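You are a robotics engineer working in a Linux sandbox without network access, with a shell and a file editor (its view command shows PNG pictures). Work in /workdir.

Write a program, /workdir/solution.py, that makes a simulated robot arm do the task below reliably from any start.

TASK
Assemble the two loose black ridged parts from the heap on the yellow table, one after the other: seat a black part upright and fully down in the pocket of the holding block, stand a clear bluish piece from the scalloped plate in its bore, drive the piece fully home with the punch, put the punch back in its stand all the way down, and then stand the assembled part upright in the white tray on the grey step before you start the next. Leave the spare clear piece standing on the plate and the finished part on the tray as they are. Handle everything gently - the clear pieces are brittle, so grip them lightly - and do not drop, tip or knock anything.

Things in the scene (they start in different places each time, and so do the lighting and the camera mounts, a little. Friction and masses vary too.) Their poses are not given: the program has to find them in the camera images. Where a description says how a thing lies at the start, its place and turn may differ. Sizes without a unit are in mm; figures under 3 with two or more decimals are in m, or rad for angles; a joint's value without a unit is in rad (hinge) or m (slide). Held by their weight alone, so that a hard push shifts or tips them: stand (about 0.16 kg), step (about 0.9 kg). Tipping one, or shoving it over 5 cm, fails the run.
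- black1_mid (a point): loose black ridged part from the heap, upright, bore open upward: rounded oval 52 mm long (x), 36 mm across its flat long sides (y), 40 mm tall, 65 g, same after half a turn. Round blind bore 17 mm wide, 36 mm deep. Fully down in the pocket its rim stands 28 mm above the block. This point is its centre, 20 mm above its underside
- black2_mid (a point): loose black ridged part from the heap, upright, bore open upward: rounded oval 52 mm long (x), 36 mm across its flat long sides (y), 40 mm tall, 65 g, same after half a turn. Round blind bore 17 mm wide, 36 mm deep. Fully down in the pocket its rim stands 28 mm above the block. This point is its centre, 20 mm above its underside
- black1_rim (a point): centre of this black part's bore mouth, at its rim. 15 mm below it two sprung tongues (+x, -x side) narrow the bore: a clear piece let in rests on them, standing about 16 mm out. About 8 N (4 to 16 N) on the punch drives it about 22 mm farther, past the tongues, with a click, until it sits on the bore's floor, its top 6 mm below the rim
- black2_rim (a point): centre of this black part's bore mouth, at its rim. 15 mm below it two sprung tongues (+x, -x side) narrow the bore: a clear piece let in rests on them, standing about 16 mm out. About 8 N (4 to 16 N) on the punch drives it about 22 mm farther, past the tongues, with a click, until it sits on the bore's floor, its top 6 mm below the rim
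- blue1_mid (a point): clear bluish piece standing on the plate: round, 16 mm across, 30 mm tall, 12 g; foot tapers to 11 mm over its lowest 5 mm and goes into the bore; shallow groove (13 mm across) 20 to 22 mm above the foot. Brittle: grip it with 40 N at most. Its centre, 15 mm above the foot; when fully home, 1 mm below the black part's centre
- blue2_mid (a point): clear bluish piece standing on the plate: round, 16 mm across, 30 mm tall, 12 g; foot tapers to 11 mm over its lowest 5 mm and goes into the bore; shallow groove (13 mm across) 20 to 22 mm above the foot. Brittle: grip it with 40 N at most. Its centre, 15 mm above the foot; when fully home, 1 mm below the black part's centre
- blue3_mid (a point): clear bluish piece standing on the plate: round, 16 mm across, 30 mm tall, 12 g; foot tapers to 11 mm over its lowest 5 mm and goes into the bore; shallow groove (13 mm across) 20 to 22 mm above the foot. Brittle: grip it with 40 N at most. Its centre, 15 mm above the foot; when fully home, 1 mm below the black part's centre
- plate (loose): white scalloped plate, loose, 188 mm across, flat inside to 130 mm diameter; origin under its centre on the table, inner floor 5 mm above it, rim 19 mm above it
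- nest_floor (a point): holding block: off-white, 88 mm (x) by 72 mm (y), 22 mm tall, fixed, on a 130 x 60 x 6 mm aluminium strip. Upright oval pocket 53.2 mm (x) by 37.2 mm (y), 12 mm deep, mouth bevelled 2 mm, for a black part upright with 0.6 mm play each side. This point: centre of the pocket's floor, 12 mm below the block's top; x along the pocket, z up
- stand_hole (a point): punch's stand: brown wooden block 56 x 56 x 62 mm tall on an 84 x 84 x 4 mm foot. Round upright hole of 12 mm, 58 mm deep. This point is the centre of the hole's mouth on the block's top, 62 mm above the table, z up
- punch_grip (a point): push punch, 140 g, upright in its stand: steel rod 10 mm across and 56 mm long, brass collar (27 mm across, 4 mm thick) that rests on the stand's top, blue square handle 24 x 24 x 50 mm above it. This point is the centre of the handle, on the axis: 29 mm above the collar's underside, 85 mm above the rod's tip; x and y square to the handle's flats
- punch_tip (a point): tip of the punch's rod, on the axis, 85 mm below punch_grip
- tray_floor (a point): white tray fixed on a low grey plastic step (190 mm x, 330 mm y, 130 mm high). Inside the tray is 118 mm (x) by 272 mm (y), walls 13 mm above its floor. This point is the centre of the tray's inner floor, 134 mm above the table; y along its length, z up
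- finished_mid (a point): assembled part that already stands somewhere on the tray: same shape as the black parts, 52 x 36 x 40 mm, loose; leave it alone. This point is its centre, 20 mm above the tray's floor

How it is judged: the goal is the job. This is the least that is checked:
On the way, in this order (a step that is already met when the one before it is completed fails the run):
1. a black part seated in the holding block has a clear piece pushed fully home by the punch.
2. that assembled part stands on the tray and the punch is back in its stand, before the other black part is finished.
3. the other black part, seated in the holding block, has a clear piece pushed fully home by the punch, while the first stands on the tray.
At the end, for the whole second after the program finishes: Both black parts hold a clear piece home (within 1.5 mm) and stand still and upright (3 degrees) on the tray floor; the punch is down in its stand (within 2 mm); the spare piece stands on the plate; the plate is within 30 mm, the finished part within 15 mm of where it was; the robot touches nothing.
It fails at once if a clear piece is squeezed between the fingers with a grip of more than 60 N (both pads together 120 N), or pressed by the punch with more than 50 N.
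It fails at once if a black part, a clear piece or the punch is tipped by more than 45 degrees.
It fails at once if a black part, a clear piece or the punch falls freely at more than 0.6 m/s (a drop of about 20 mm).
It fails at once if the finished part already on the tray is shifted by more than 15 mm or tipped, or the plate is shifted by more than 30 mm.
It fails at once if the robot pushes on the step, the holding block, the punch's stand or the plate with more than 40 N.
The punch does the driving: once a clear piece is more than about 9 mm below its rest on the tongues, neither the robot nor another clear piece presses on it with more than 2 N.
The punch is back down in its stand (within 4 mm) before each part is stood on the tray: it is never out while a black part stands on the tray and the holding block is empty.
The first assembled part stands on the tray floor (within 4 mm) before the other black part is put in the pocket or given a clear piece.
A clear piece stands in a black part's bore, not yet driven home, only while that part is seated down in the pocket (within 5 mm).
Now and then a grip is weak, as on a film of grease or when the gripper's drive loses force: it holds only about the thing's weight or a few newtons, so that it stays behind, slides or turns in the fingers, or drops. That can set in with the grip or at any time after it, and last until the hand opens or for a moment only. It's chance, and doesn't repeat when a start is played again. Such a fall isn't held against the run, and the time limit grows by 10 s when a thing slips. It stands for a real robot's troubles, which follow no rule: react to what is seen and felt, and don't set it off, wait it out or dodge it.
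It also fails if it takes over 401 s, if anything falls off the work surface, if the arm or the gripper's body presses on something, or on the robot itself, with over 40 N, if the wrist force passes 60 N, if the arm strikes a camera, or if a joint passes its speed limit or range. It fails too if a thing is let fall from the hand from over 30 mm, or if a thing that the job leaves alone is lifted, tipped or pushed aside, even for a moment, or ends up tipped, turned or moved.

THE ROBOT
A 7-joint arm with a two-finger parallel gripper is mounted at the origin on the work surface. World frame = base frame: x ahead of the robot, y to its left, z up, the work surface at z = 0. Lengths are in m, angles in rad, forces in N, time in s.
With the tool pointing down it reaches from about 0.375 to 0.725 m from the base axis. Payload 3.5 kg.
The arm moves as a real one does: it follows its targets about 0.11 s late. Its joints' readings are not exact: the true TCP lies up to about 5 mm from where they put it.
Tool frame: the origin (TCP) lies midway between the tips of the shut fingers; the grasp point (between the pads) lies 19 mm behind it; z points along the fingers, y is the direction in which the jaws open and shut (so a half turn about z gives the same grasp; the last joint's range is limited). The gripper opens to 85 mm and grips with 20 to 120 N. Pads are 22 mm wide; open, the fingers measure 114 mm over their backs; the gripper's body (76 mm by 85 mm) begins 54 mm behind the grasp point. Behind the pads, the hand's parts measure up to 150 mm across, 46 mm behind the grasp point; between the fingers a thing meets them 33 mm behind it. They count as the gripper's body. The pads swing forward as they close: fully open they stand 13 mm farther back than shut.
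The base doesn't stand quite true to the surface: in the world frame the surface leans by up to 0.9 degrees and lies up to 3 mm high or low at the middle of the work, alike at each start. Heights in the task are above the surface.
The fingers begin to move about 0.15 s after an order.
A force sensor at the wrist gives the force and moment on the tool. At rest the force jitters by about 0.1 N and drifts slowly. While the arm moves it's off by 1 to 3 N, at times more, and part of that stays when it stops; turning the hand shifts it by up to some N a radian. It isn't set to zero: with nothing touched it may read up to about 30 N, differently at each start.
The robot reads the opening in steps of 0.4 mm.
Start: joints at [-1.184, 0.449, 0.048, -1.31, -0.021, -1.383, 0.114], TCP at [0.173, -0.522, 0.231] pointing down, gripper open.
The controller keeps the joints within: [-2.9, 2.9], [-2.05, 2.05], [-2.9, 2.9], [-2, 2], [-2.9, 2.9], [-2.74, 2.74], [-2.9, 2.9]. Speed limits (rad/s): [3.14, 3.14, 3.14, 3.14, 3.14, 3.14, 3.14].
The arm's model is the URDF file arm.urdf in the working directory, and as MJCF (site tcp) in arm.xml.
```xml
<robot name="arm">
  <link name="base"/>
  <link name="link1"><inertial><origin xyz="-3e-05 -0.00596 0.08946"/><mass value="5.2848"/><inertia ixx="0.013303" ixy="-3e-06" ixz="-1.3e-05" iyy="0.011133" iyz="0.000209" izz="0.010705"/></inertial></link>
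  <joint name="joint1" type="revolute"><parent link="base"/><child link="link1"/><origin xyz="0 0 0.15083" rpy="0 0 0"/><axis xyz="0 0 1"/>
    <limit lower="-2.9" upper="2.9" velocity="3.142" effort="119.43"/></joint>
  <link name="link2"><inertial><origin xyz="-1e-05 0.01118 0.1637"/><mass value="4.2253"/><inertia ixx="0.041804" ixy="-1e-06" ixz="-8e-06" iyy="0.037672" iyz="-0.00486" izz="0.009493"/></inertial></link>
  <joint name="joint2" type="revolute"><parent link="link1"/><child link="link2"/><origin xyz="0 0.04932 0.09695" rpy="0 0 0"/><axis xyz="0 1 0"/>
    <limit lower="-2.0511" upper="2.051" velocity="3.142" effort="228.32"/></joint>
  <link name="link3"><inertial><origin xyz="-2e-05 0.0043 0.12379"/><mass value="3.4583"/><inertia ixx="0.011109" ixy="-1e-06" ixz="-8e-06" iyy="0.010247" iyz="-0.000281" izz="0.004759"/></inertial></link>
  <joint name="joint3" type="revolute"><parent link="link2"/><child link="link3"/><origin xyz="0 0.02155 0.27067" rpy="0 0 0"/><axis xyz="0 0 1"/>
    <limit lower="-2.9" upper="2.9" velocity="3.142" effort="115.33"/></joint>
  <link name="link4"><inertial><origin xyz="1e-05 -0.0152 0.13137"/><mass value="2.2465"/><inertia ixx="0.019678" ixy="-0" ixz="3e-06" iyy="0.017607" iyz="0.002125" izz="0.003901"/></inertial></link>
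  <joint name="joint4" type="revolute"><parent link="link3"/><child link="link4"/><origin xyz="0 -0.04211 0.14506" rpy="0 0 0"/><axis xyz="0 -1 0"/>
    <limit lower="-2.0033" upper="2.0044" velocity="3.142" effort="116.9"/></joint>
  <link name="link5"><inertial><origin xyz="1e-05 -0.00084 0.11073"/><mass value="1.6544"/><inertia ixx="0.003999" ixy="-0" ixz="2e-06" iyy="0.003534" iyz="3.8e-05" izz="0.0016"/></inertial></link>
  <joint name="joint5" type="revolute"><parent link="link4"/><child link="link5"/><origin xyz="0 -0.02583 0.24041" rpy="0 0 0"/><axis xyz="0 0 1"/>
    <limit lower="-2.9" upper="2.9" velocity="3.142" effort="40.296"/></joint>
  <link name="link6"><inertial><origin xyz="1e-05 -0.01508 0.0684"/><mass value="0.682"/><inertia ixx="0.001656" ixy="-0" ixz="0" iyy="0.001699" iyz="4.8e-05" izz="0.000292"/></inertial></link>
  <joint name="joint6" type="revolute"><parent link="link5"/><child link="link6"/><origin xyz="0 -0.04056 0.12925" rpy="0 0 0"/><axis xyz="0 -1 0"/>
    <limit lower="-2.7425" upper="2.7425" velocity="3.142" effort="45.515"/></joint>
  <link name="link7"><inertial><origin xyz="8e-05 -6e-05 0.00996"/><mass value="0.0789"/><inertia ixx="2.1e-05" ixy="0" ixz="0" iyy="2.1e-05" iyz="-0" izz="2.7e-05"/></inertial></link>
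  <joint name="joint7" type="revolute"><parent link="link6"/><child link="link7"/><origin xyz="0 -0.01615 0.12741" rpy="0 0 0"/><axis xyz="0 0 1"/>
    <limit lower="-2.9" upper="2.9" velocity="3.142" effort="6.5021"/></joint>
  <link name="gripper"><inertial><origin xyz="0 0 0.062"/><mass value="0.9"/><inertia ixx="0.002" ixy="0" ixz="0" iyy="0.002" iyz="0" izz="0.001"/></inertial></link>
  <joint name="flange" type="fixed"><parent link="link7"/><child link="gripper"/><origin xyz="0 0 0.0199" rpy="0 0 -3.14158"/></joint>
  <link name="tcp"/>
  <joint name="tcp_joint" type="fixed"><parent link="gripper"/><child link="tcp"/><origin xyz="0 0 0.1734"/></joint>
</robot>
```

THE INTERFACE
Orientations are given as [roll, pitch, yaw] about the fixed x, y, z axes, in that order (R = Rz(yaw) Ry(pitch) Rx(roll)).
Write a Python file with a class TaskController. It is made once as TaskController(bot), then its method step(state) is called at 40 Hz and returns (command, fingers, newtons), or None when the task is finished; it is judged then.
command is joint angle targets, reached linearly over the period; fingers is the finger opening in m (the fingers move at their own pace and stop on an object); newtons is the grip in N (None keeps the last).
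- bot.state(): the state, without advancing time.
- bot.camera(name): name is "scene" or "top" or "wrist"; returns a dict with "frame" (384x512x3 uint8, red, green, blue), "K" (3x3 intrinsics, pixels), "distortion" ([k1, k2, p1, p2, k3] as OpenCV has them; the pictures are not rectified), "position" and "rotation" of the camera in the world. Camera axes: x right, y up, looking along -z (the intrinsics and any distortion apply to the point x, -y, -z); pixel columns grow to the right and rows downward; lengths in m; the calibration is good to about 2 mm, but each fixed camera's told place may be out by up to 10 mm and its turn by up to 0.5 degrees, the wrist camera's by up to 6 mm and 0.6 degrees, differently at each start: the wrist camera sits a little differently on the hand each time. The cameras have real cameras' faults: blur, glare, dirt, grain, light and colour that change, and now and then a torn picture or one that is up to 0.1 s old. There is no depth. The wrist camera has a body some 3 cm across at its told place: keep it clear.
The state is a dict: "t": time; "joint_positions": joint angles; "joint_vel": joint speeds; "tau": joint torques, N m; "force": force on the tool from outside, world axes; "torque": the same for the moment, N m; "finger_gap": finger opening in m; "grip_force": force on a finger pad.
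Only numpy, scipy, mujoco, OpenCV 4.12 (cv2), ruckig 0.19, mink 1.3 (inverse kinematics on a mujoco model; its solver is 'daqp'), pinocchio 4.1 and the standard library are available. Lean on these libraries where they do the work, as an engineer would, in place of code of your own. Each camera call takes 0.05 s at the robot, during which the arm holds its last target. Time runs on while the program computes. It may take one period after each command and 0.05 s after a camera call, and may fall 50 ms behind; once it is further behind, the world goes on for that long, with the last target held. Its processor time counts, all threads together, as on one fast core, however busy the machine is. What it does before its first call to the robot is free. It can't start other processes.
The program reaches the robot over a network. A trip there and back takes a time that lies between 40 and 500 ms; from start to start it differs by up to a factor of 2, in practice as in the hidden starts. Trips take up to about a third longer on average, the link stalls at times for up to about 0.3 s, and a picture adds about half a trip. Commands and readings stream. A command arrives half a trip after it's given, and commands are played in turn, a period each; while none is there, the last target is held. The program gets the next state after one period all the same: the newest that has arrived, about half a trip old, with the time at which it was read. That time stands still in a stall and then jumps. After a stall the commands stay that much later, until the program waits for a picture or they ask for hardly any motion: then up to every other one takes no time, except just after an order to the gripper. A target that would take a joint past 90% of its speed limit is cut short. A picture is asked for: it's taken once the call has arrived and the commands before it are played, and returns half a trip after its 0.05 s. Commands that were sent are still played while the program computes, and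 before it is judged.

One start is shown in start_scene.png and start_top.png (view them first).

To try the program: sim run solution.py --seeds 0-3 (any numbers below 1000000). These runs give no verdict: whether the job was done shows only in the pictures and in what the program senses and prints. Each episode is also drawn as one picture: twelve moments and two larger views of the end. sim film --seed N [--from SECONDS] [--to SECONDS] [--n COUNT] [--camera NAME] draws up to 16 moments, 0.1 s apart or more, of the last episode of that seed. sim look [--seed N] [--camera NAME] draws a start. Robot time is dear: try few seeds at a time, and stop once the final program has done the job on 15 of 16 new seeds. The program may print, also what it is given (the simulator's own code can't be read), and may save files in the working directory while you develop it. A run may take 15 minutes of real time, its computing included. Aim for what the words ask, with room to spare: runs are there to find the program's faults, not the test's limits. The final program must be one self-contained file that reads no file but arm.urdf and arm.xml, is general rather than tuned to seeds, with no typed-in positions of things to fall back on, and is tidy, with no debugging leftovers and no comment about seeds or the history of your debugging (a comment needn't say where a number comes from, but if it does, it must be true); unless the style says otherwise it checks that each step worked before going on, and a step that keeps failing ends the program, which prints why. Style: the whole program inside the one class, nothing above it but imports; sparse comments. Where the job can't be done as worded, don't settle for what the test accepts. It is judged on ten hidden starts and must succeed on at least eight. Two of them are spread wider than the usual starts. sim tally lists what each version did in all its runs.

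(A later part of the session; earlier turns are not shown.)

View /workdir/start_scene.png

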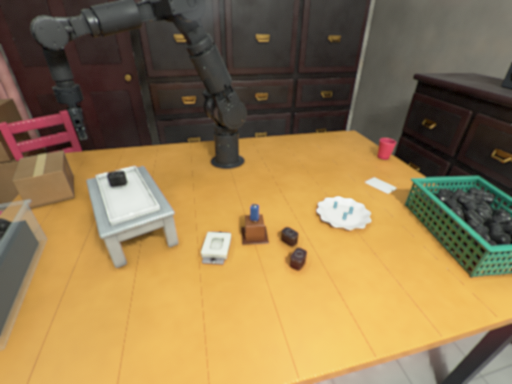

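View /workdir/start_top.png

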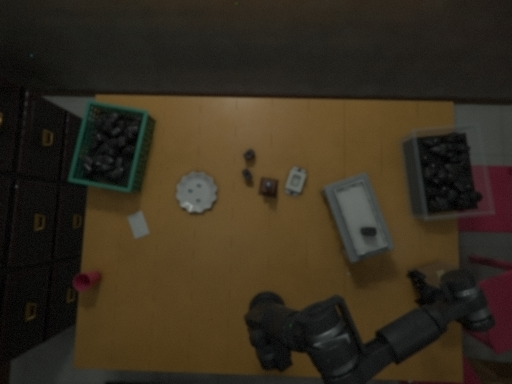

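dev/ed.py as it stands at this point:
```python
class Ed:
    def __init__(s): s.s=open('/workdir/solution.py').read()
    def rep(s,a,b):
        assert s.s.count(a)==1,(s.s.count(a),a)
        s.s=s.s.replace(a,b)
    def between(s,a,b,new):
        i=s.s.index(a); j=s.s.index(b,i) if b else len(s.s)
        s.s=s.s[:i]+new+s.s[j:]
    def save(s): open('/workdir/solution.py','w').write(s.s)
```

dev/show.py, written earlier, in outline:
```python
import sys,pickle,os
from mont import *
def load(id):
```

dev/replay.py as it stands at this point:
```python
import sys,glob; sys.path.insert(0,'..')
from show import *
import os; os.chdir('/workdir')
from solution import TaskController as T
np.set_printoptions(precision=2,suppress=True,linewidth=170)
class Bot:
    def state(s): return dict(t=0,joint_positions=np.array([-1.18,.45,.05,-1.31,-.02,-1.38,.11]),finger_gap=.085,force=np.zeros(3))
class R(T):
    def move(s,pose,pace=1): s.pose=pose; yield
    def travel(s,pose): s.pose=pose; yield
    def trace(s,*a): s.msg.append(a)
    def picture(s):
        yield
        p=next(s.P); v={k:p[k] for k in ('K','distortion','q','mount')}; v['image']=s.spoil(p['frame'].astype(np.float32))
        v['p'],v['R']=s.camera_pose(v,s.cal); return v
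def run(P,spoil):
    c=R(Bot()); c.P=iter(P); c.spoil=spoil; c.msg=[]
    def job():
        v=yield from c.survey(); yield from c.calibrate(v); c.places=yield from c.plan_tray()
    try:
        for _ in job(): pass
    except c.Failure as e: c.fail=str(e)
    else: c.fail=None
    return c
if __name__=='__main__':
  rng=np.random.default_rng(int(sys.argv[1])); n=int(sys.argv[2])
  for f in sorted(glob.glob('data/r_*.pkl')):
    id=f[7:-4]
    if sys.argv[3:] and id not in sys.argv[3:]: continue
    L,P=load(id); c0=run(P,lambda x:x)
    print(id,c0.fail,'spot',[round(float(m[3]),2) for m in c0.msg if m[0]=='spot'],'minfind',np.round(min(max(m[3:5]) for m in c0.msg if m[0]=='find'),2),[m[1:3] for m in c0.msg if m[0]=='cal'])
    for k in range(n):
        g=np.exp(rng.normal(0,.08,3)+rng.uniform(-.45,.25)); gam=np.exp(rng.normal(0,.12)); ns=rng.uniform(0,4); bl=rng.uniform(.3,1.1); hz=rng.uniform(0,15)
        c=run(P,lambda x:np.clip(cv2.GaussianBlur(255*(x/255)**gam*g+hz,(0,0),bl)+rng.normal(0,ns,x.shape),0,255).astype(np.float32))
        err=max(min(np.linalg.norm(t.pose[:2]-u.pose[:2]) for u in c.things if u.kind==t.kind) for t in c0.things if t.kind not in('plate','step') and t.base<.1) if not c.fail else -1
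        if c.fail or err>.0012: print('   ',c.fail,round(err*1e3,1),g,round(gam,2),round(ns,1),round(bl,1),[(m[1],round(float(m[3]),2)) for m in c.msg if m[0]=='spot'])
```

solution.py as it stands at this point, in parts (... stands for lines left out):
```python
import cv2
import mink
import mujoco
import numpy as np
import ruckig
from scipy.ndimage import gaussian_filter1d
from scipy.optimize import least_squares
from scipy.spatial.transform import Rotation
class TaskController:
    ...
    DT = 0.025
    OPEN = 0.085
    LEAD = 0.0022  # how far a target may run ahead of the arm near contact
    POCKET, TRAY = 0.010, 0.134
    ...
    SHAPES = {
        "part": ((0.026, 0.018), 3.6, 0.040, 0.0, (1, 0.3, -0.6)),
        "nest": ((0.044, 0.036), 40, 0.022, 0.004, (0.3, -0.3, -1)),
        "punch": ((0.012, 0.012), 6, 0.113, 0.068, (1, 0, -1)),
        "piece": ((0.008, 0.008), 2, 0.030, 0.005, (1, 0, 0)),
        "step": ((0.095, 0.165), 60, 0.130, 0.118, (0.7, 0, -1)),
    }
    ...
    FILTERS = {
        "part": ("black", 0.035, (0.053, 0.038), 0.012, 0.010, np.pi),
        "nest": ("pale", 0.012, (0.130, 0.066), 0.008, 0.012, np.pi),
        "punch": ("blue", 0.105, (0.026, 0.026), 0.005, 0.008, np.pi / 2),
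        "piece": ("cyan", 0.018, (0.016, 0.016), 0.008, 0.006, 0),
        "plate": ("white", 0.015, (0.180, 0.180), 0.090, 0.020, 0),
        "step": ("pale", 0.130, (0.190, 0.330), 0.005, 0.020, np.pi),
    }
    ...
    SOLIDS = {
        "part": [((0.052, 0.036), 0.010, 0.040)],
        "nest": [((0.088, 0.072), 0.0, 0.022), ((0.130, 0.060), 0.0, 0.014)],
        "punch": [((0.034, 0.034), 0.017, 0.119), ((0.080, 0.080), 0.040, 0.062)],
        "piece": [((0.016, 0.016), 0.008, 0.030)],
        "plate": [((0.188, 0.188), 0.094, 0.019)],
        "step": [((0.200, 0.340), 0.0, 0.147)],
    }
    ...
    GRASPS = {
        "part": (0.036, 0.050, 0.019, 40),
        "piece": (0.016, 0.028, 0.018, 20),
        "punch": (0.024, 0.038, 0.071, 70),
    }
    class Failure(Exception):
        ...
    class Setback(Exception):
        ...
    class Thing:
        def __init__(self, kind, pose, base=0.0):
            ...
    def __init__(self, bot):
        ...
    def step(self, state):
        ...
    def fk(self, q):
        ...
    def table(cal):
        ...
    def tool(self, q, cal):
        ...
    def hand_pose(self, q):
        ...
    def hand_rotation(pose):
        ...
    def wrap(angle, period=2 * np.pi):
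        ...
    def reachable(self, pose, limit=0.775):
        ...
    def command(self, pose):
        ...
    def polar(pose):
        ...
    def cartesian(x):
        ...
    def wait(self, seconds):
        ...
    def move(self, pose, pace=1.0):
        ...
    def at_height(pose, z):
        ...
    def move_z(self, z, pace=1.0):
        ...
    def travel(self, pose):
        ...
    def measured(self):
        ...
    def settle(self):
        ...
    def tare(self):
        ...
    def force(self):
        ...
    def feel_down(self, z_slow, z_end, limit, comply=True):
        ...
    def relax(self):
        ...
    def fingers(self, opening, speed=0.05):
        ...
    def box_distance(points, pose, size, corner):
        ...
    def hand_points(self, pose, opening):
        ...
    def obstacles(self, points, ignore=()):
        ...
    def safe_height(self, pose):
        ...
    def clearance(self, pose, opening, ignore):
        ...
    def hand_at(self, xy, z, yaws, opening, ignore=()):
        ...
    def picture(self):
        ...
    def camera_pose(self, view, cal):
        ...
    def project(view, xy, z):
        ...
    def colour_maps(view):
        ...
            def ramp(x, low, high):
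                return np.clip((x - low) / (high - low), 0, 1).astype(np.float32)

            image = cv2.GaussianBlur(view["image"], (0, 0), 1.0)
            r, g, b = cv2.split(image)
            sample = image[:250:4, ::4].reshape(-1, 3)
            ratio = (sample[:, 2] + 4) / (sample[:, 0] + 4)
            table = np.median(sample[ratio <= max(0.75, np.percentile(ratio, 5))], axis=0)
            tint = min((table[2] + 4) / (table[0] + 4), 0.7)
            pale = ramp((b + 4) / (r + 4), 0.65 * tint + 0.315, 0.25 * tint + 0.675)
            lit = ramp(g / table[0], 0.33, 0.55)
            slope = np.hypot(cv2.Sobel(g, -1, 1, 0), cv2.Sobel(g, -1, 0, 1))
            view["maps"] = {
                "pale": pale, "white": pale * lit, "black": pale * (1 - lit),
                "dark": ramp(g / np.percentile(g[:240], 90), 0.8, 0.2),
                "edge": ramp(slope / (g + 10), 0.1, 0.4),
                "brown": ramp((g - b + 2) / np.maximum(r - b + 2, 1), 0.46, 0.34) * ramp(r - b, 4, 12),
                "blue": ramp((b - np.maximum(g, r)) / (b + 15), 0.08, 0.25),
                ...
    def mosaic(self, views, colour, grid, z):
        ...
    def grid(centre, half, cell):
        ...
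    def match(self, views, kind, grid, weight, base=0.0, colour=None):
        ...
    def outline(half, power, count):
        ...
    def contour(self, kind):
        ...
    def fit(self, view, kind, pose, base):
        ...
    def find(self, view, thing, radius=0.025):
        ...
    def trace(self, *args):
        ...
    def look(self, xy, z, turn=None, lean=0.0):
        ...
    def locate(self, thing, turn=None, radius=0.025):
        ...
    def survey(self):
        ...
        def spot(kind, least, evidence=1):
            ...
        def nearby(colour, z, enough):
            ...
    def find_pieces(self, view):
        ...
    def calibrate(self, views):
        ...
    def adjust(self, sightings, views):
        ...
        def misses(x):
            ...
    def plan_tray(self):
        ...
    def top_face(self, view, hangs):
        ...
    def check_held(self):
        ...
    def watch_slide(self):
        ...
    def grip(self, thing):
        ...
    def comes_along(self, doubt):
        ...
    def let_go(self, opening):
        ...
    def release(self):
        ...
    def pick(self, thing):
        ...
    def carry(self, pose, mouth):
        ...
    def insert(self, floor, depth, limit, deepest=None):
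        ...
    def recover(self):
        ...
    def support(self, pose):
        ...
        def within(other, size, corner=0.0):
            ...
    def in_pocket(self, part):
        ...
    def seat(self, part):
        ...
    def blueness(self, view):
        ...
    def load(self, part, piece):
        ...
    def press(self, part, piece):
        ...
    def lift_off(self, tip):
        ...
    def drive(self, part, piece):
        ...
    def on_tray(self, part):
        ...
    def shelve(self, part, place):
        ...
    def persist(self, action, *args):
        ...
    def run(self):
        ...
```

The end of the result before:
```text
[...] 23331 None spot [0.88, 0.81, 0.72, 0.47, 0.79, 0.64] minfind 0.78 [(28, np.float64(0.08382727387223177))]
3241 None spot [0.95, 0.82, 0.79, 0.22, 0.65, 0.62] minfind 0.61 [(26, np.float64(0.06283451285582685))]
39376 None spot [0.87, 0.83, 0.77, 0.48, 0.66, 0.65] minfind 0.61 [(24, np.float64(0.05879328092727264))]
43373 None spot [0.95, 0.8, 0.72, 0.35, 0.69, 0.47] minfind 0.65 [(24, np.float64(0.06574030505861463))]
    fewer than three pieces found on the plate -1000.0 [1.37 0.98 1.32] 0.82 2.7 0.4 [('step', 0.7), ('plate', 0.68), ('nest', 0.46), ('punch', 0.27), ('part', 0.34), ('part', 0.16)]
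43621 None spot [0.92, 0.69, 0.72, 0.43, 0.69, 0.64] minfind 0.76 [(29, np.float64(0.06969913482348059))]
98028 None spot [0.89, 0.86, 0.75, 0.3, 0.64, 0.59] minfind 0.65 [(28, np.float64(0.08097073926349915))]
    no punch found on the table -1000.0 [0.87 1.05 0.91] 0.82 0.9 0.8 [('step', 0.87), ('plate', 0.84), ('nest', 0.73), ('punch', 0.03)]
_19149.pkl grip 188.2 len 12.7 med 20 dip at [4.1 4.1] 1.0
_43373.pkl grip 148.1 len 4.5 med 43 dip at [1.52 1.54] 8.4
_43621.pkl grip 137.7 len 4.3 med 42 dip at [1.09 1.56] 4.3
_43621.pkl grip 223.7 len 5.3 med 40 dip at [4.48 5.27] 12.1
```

```bash
cd /workdir/dev; python - <<'E'
from ed import *
e=Ed()
e.rep('ramp((b - np.maximum(g, r)) / (b + 15), 0.08, 0.25)','ramp((b - 0.5 * (g + r)) / (b + 15), 0.08, 0.28)')
e.save()
s=open('replay.py').read()
s=s.replace("err=max(min(np.linalg.norm(t.pose[:2]-u.pose[:2]) for u in c.things if u.kind==t.kind) for t in c0.things if t.kind not in('plate','step') and t.base<.1) if not c.fail else -1","err,who=max((min(np.linalg.norm(t.pose[:2]-u.pose[:2]) for u in c.things if u.kind==t.kind)/(5 if t.kind in('plate','step') or t.base>.1 else 1),t.kind) for t in c0.things) if not c.fail else (-1,0)").replace("print('   ',c.fail,","print('   ',c.fail,who,")
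open('replay.py','w').write(s)
E
(python replay.py 0 8 > /tmp/a0 & python replay.py 1 8 > /tmp/a1 & python replay.py 2 8 >/tmp/a2; wait); cat /tmp/a0; grep "^  " /tmp/a1 /tmp/a2; python show.py 43621 220 238;  python show.py 19149 20 22.5 186 202; cp ../m.png ../m1.png; python show.py 43621 220 238 >/dev/null; python -c "
from show import *
L,P=load(19149); plot(L,186,202)"
```

View /workdir/m.png

View /workdir/p.png

```text
12462 None spot [0.84, 0.83, 0.74, 0.31, 0.58, 0.55] minfind 0.78 [(25, np.float64(0.05996856915881478))]
19149 None spot [0.93, 0.85, 0.72, 0.48, 0.58, 0.57] minfind 0.56 [(30, np.float64(0.07206893349937492))]
    None punch 7.1 [1.   0.88 0.9 ] 0.78 2.0 0.6 [('step', 0.93), ('plate', 0.85), ('nest', 0.74), ('punch', 0.38), ('part', 0.6), ('part', 0.52)]
    None punch 1.3 [0.86 0.96 1.09] 0.93 1.9 0.8 [('step', 0.92), ('plate', 0.81), ('nest', 0.68), ('punch', 0.64), ('part', 0.63), ('part', 0.55)]
    None punch 6.3 [0.89 0.85 0.92] 0.93 1.9 0.8 [('step', 0.93), ('plate', 0.84), ('nest', 0.72), ('punch', 0.51), ('part', 0.57), ('part', 0.56)]
    None punch 4.7 [0.65 0.61 0.68] 1.1 3.4 0.5 [('step', 0.92), ('plate', 0.83), ('nest', 0.7), ('punch', 0.45), ('part', 0.65), ('part', 0.6)]
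    None punch 7.3 [0.99 0.84 0.89] 1.11 2.3 0.9 [('step', 0.93), ('plate', 0.86), ('nest', 0.74), ('punch', 0.43), ('part', 0.61), ('part', 0.59)]
    None punch 6.6 [1.11 0.89 1.13] 0.94 1.6 1.0 [('step', 0.93), ('plate', 0.84), ('nest', 0.71), ('punch', 0.57), ('part', 0.61), ('part', 0.59)]
    None punch 6.8 [0.81 0.81 0.76] 0.98 0.1 0.4 [('step', 0.93), ('plate', 0.85), ('nest', 0.73), ('punch', 0.39), ('part', 0.61), ('part', 0.57)]
23331 None spot [0.88, 0.81, 0.72, 0.54, 0.79, 0.64] minfind 0.78 [(28, np.float64(0.08382727387223177))]
3241 None spot [0.95, 0.82, 0.79, 0.26, 0.65, 0.62] minfind 0.61 [(26, np.float64(0.06283451285582685))]
    no punch found on the table 0 -1000.0 [0.85 0.98 0.97] 0.96 1.0 0.5 [('step', 0.95), ('plate', 0.76), ('nest', 0.75), ('punch', 0.01)]
    no punch found on the table 0 -1000.0 [0.63 0.73 0.72] 1.06 1.6 0.9 [('step', 0.95), ('plate', 0.78), ('nest', 0.76), ('punch', 0.02)]
    no punch found on the table 0 -1000.0 [1.25 1.21 1.  ] 0.94 2.1 0.3 [('step', 0.94), ('plate', 0.87), ('nest', 0.77), ('punch', 0.03)]
39376 None spot [0.87, 0.83, 0.77, 0.51, 0.66, 0.65] minfind 0.61 [(24, np.float64(0.05904892814469748))]
43373 None spot [0.95, 0.8, 0.72, 0.37, 0.69, 0.47] minfind 0.65 [(24, np.float64(0.06563834510133129))]
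    None punch 2.5 [0.78 0.73 0.76] 1.04 3.5 0.6 [('step', 0.95), ('plate', 0.8), ('nest', 0.72), ('punch', 0.37), ('part', 0.7), ('part', 0.54)]
43621 None spot [0.92, 0.69, 0.72, 0.43, 0.69, 0.64] minfind 0.76 [(29, np.float64(0.06969913482348059))]
    None punch 2.7 [0.83 0.76 1.04] 1.08 0.7 0.6 [('step', 0.9), ('plate', 0.64), ('nest', 0.64), ('punch', 0.67), ('part', 0.77), ('part', 0.71)]
    None punch 2.7 [1.06 1.21 1.14] 1.08 1.1 0.4 [('step', 0.92), ('plate', 0.66), ('nest', 0.7), ('punch', 0.44), ('part', 0.72), ('part', 0.65)]
    None punch 1.5 [0.93 0.87 1.02] 0.89 0.2 0.7 [('step', 0.91), ('plate', 0.63), ('nest', 0.66), ('punch', 0.53), ('part', 0.73), ('part', 0.64)]
98028 None spot [0.89, 0.86, 0.75, 0.31, 0.64, 0.59] minfind 0.65 [(28, np.float64(0.08119908155198569))]
/tmp/a1:    None punch 6.6 [0.62 0.71 0.62] 1.0 3.5 0.4 [('step', 0.93), ('plate', 0.84), ('nest', 0.72), ('punch', 0.37), ('part', 0.62), ('part', 0.55)]
/tmp/a1:    None punch 6.5 [1.2  1.12 1.13] 1.05 3.2 0.9 [('step', 0.93), ('plate', 0.86), ('nest', 0.73), ('punch', 0.45), ('part', 0.57), ('part', 0.56)]
/tmp/a1:    None punch 6.8 [0.98 0.82 0.96] 0.97 2.6 0.8 [('step', 0.93), ('plate', 0.85), ('nest', 0.72), ('punch', 0.52), ('part', 0.6), ('part', 0.59)]
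/tmp/a1:    None punch 6.5 [0.92 0.93 0.98] 0.92 1.1 0.8 [('step', 0.93), ('plate', 0.83), ('nest', 0.71), ('punch', 0.48), ('part', 0.63), ('part', 0.55)]
/tmp/a1:    None punch 7.0 [1.26 1.11 1.12] 0.97 1.5 0.6 [('step', 0.93), ('plate', 0.86), ('nest', 0.74), ('punch', 0.41), ('part', 0.58), ('part', 0.57)]
/tmp/a1:    None punch 7.2 [1.02 0.91 0.94] 1.28 3.1 0.5 [('step', 0.92), ('plate', 0.85), ('nest', 0.73), ('punch', 0.42), ('part', 0.64), ('part', 0.64)]
/tmp/a1:    None punch 6.4 [0.7  0.76 0.69] 0.95 1.9 0.6 [('step', 0.93), ('plate', 0.84), ('nest', 0.72), ('punch', 0.37), ('part', 0.62), ('part', 0.54)]
/tmp/a1:    None part 1.4 [0.75 0.65 0.73] 0.88 4.0 0.3 [('step', 0.87), ('plate', 0.8), ('nest', 0.71), ('punch', 0.5), ('part', 0.81), ('part', 0.69)]
/tmp/a1:    no punch found on the table 0 -1000.0 [0.97 1.14 1.12] 0.94 0.6 1.0 [('step', 0.92), ('plate', 0.76), ('nest', 0.67), ('punch', 0.04)]
/tmp/a1:    None nest 654.2 [0.95 1.   1.06] 1.21 0.7 1.1 [('step', 0.92), ('plate', 0.66), ('nest', 0.7), ('punch', 0.54), ('part', 0.72), ('part', 0.68)]
/tmp/a1:    None punch 1.2 [0.62 0.64 0.7 ] 0.91 2.6 0.3 [('step', 0.91), ('plate', 0.63), ('nest', 0.66), ('punch', 0.5), ('part', 0.72), ('part', 0.62)]
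/tmp/a1:    None punch 1.7 [1.07 0.97 1.21] 0.97 1.1 1.1 [('step', 0.91), ('plate', 0.64), ('nest', 0.66), ('punch', 0.6), ('part', 0.74), ('part', 0.68)]
/tmp/a2:    None piece 1.7 [0.72 0.72 0.7 ] 1.16 3.8 0.5 [('step', 0.84), ('plate', 0.83), ('nest', 0.74), ('punch', 0.24), ('part', 0.68), ('part', 0.67)]
/tmp/a2:    None punch 6.8 [0.9  0.76 0.87] 0.94 2.3 1.0 [('step', 0.93), ('plate', 0.85), ('nest', 0.73), ('punch', 0.5), ('part', 0.57), ('part', 0.55)]
/tmp/a2:    None step 1.5 [0.85 0.67 0.71] 0.9 2.7 0.3 [('step', 0.93), ('plate', 0.86), ('nest', 0.75), ('punch', 0.37), ('part', 0.6), ('part', 0.58)]
/tmp/a2:    None punch 5.5 [1.28 1.16 1.26] 1.01 0.4 0.9 [('step', 0.93), ('plate', 0.85), ('nest', 0.72), ('punch', 0.49), ('part', 0.61), ('part', 0.59)]
/tmp/a2:    None punch 6.5 [1.   0.97 0.98] 0.95 3.1 0.7 [('step', 0.93), ('plate', 0.85), ('nest', 0.72), ('punch', 0.46), ('part', 0.57), ('part', 0.56)]
/tmp/a2:    None punch 2.2 [0.86 0.89 1.15] 1.09 4.0 0.7 [('step', 0.92), ('plate', 0.81), ('nest', 0.68), ('punch', 0.71), ('part', 0.64), ('part', 0.62)]
/tmp/a2:    None punch 7.5 [0.82 0.78 0.68] 1.25 1.0 0.6 [('step', 0.93), ('plate', 0.87), ('nest', 0.76), ('punch', 0.32), ('part', 0.61), ('part', 0.61)]
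/tmp/a2:    None punch 6.7 [0.68 0.68 0.58] 1.11 4.0 0.4 [('step', 0.93), ('plate', 0.86), ('nest', 0.75), ('punch', 0.32), ('part', 0.61), ('part', 0.6)]
/tmp/a2:    None part 1.2 [0.78 0.67 0.71] 1.06 2.0 1.0 [('step', 0.89), ('plate', 0.82), ('nest', 0.73), ('punch', 0.49), ('part', 0.77), ('part', 0.62)]
/tmp/a2:    None punch 6.9 [1.04 1.02 1.33] 0.94 2.2 0.5 [('step', 0.94), ('plate', 0.71), ('nest', 0.74), ('punch', 0.61), ('part', 0.73), ('part', 0.72)]
/tmp/a2:    no part found on the table 0 -1000.0 [0.86 0.88 0.93] 0.74 0.6 1.0 [('step', 0.92), ('plate', 0.76), ('nest', 0.68), ('punch', 0.35), ('part', 0.33), ('part', 0.13)]
/tmp/a2:    no punch found on the table 0 -1000.0 [0.86 1.04 0.83] 1.0 1.0 1.0 [('step', 0.95), ('plate', 0.8), ('nest', 0.72), ('punch', 0.0)]
/tmp/a2:    None punch 2.8 [0.65 0.64 0.69] 1.04 0.5 0.7 [('step', 0.92), ('plate', 0.66), ('nest', 0.69), ('punch', 0.48), ('part', 0.73), ('part', 0.67)]
/tmp/a2:    None nest 654.2 [1.03 0.95 1.08] 1.28 2.2 0.4 [('step', 0.92), ('plate', 0.7), ('nest', 0.72), ('punch', 0.53), ('part', 0.74), ('part', 0.69)]
/tmp/a2:    None punch 2.8 [0.66 0.67 0.69] 0.84 0.3 0.7 [('step', 0.92), ('plate', 0.64), ('nest', 0.68), ('punch', 0.36), ('part', 0.67), ('part', 0.56)]
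/tmp/a2:    no punch found on the table 0 -1000.0 [1.15 1.57 1.11] 0.72 3.8 1.0 [('step', 0.84), ('plate', 0.86), ('nest', 0.75), ('punch', 0.01)]
```

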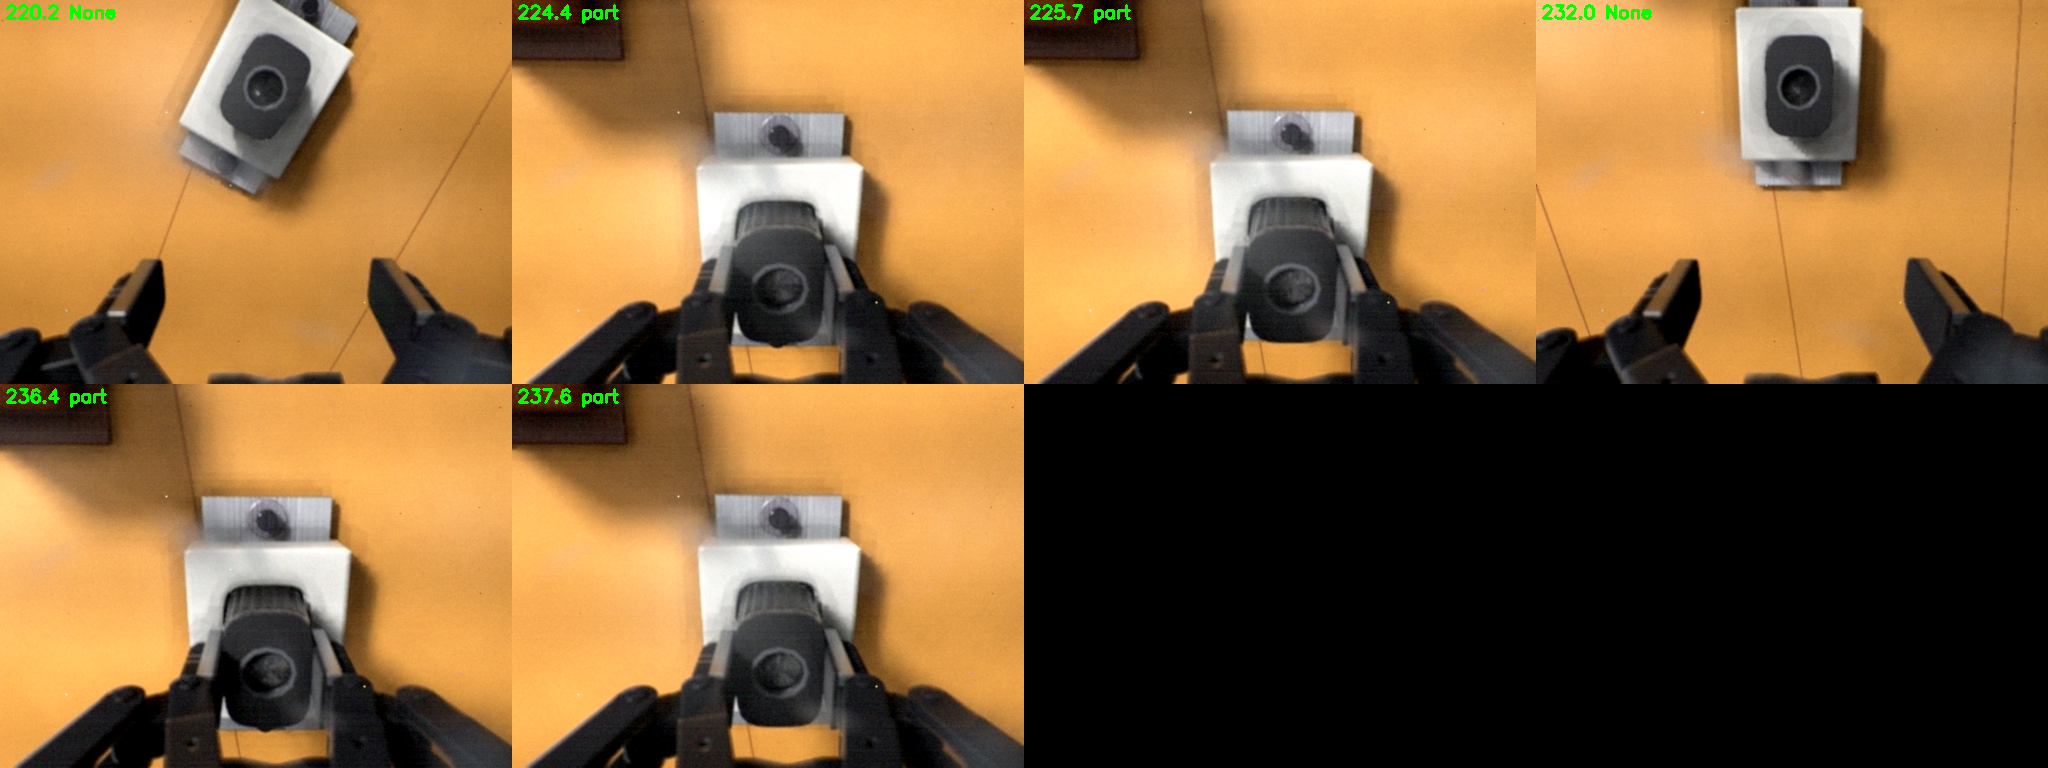

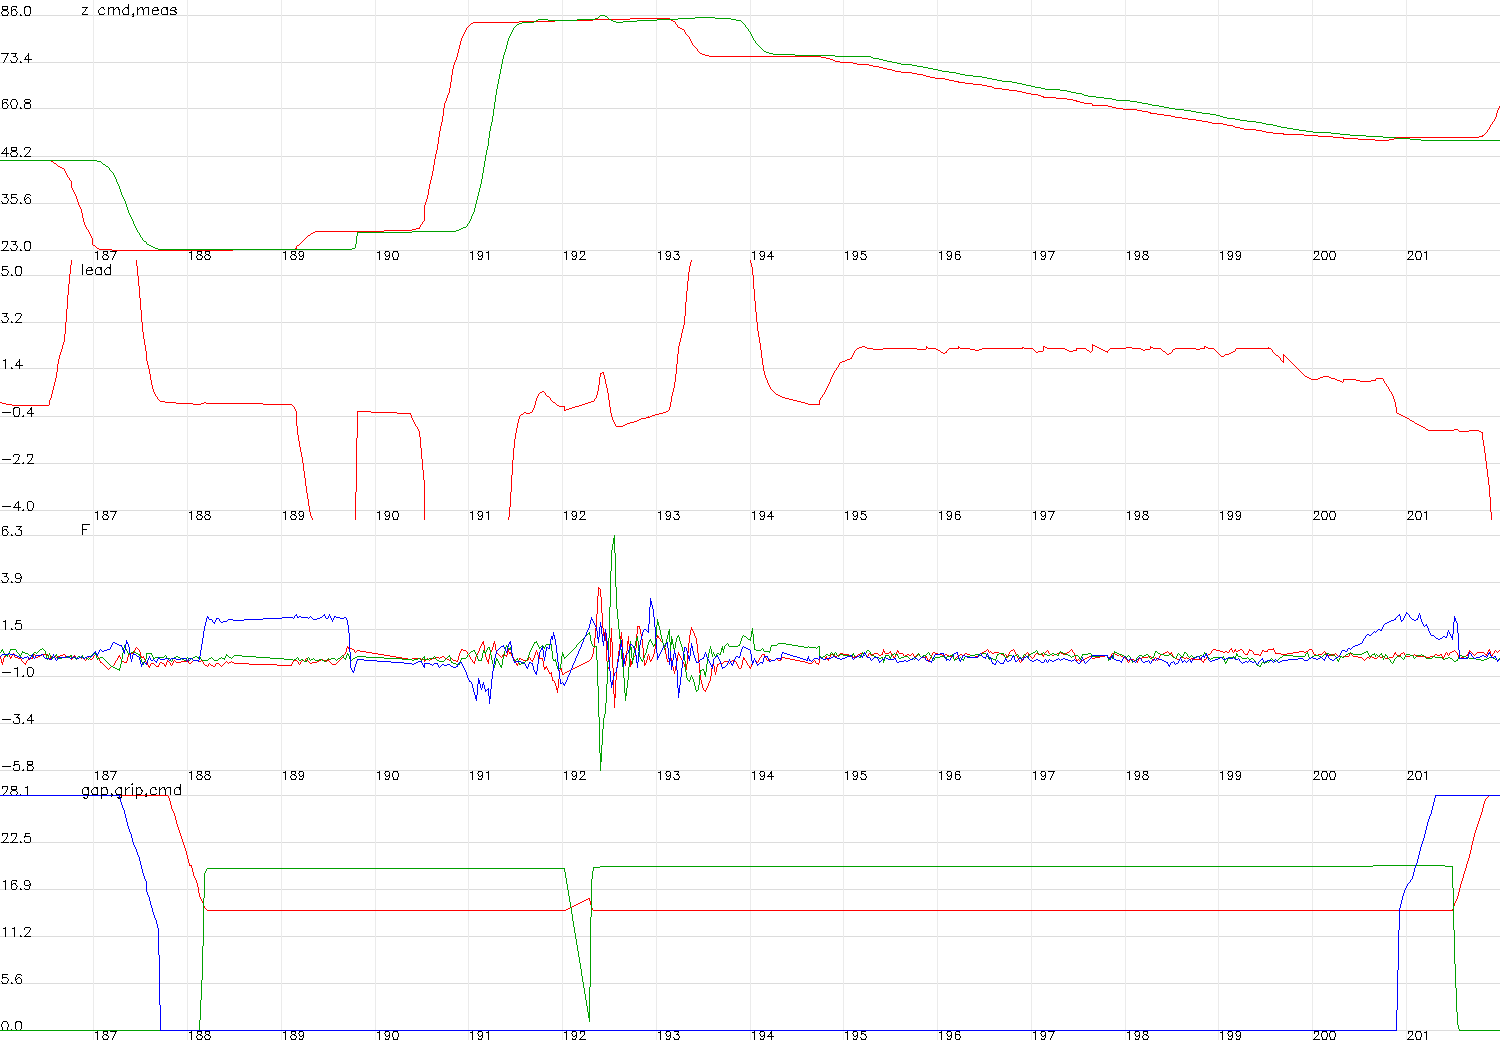

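```bash
cd /workdir/dev; cat > t_punch.py <<'E'
from replay import *
ims=[]
for f in sorted(glob.glob('data/r_*.pkl')):
    L,P=load(f[7:-4]); c=R(Bot()); c.msg=[]
    for p in P:
        th=[t for t in p['things'] if t[0]=='punch']
        if th and not p['held'] and np.linalg.norm(p['p'][:2]-th[0][1][:2])<0.05 and p['p'][2]<.4:
            v=dict(p,image=p['frame'].astype(np.float32)); t=T.Thing('punch',th[0][1]); c.things=[t]
            pose=c.find(v,t,0.03); m=c.msg[-1]
            g=T.grid(pose if pose is not None else t.pose,.03,.0003); u,w,_=T.project(v,g,.113); im=cv2.remap(p['frame'],u,w,cv2.INTER_CUBIC)[:200,:200].copy()
            if pose is not None:
                pts=T.outline((.012,.012),6,24)[0]; cs,sn=np.cos(pose[2]),np.sin(pose[2])
                for q in pts@[[cs,sn],[-sn,cs]]: cv2.circle(im,tuple((q/.0003+100).astype(int)),1,(0,255,0),-1)
            cv2.putText(im,'%s %.0f %.2f %.2f'%(f[7:-4],p['t'],m[2],max(m[3:5])),(2,14),0,.45,(0,255,0),1); ims.append(im)
mont(ims,9,'m.png')
E
python t_punch.py; python show.py 43621 0 10; cp ../m.png ../m1.png; python t_punch.py
```

View /workdir/m.png

View /workdir/m1.png

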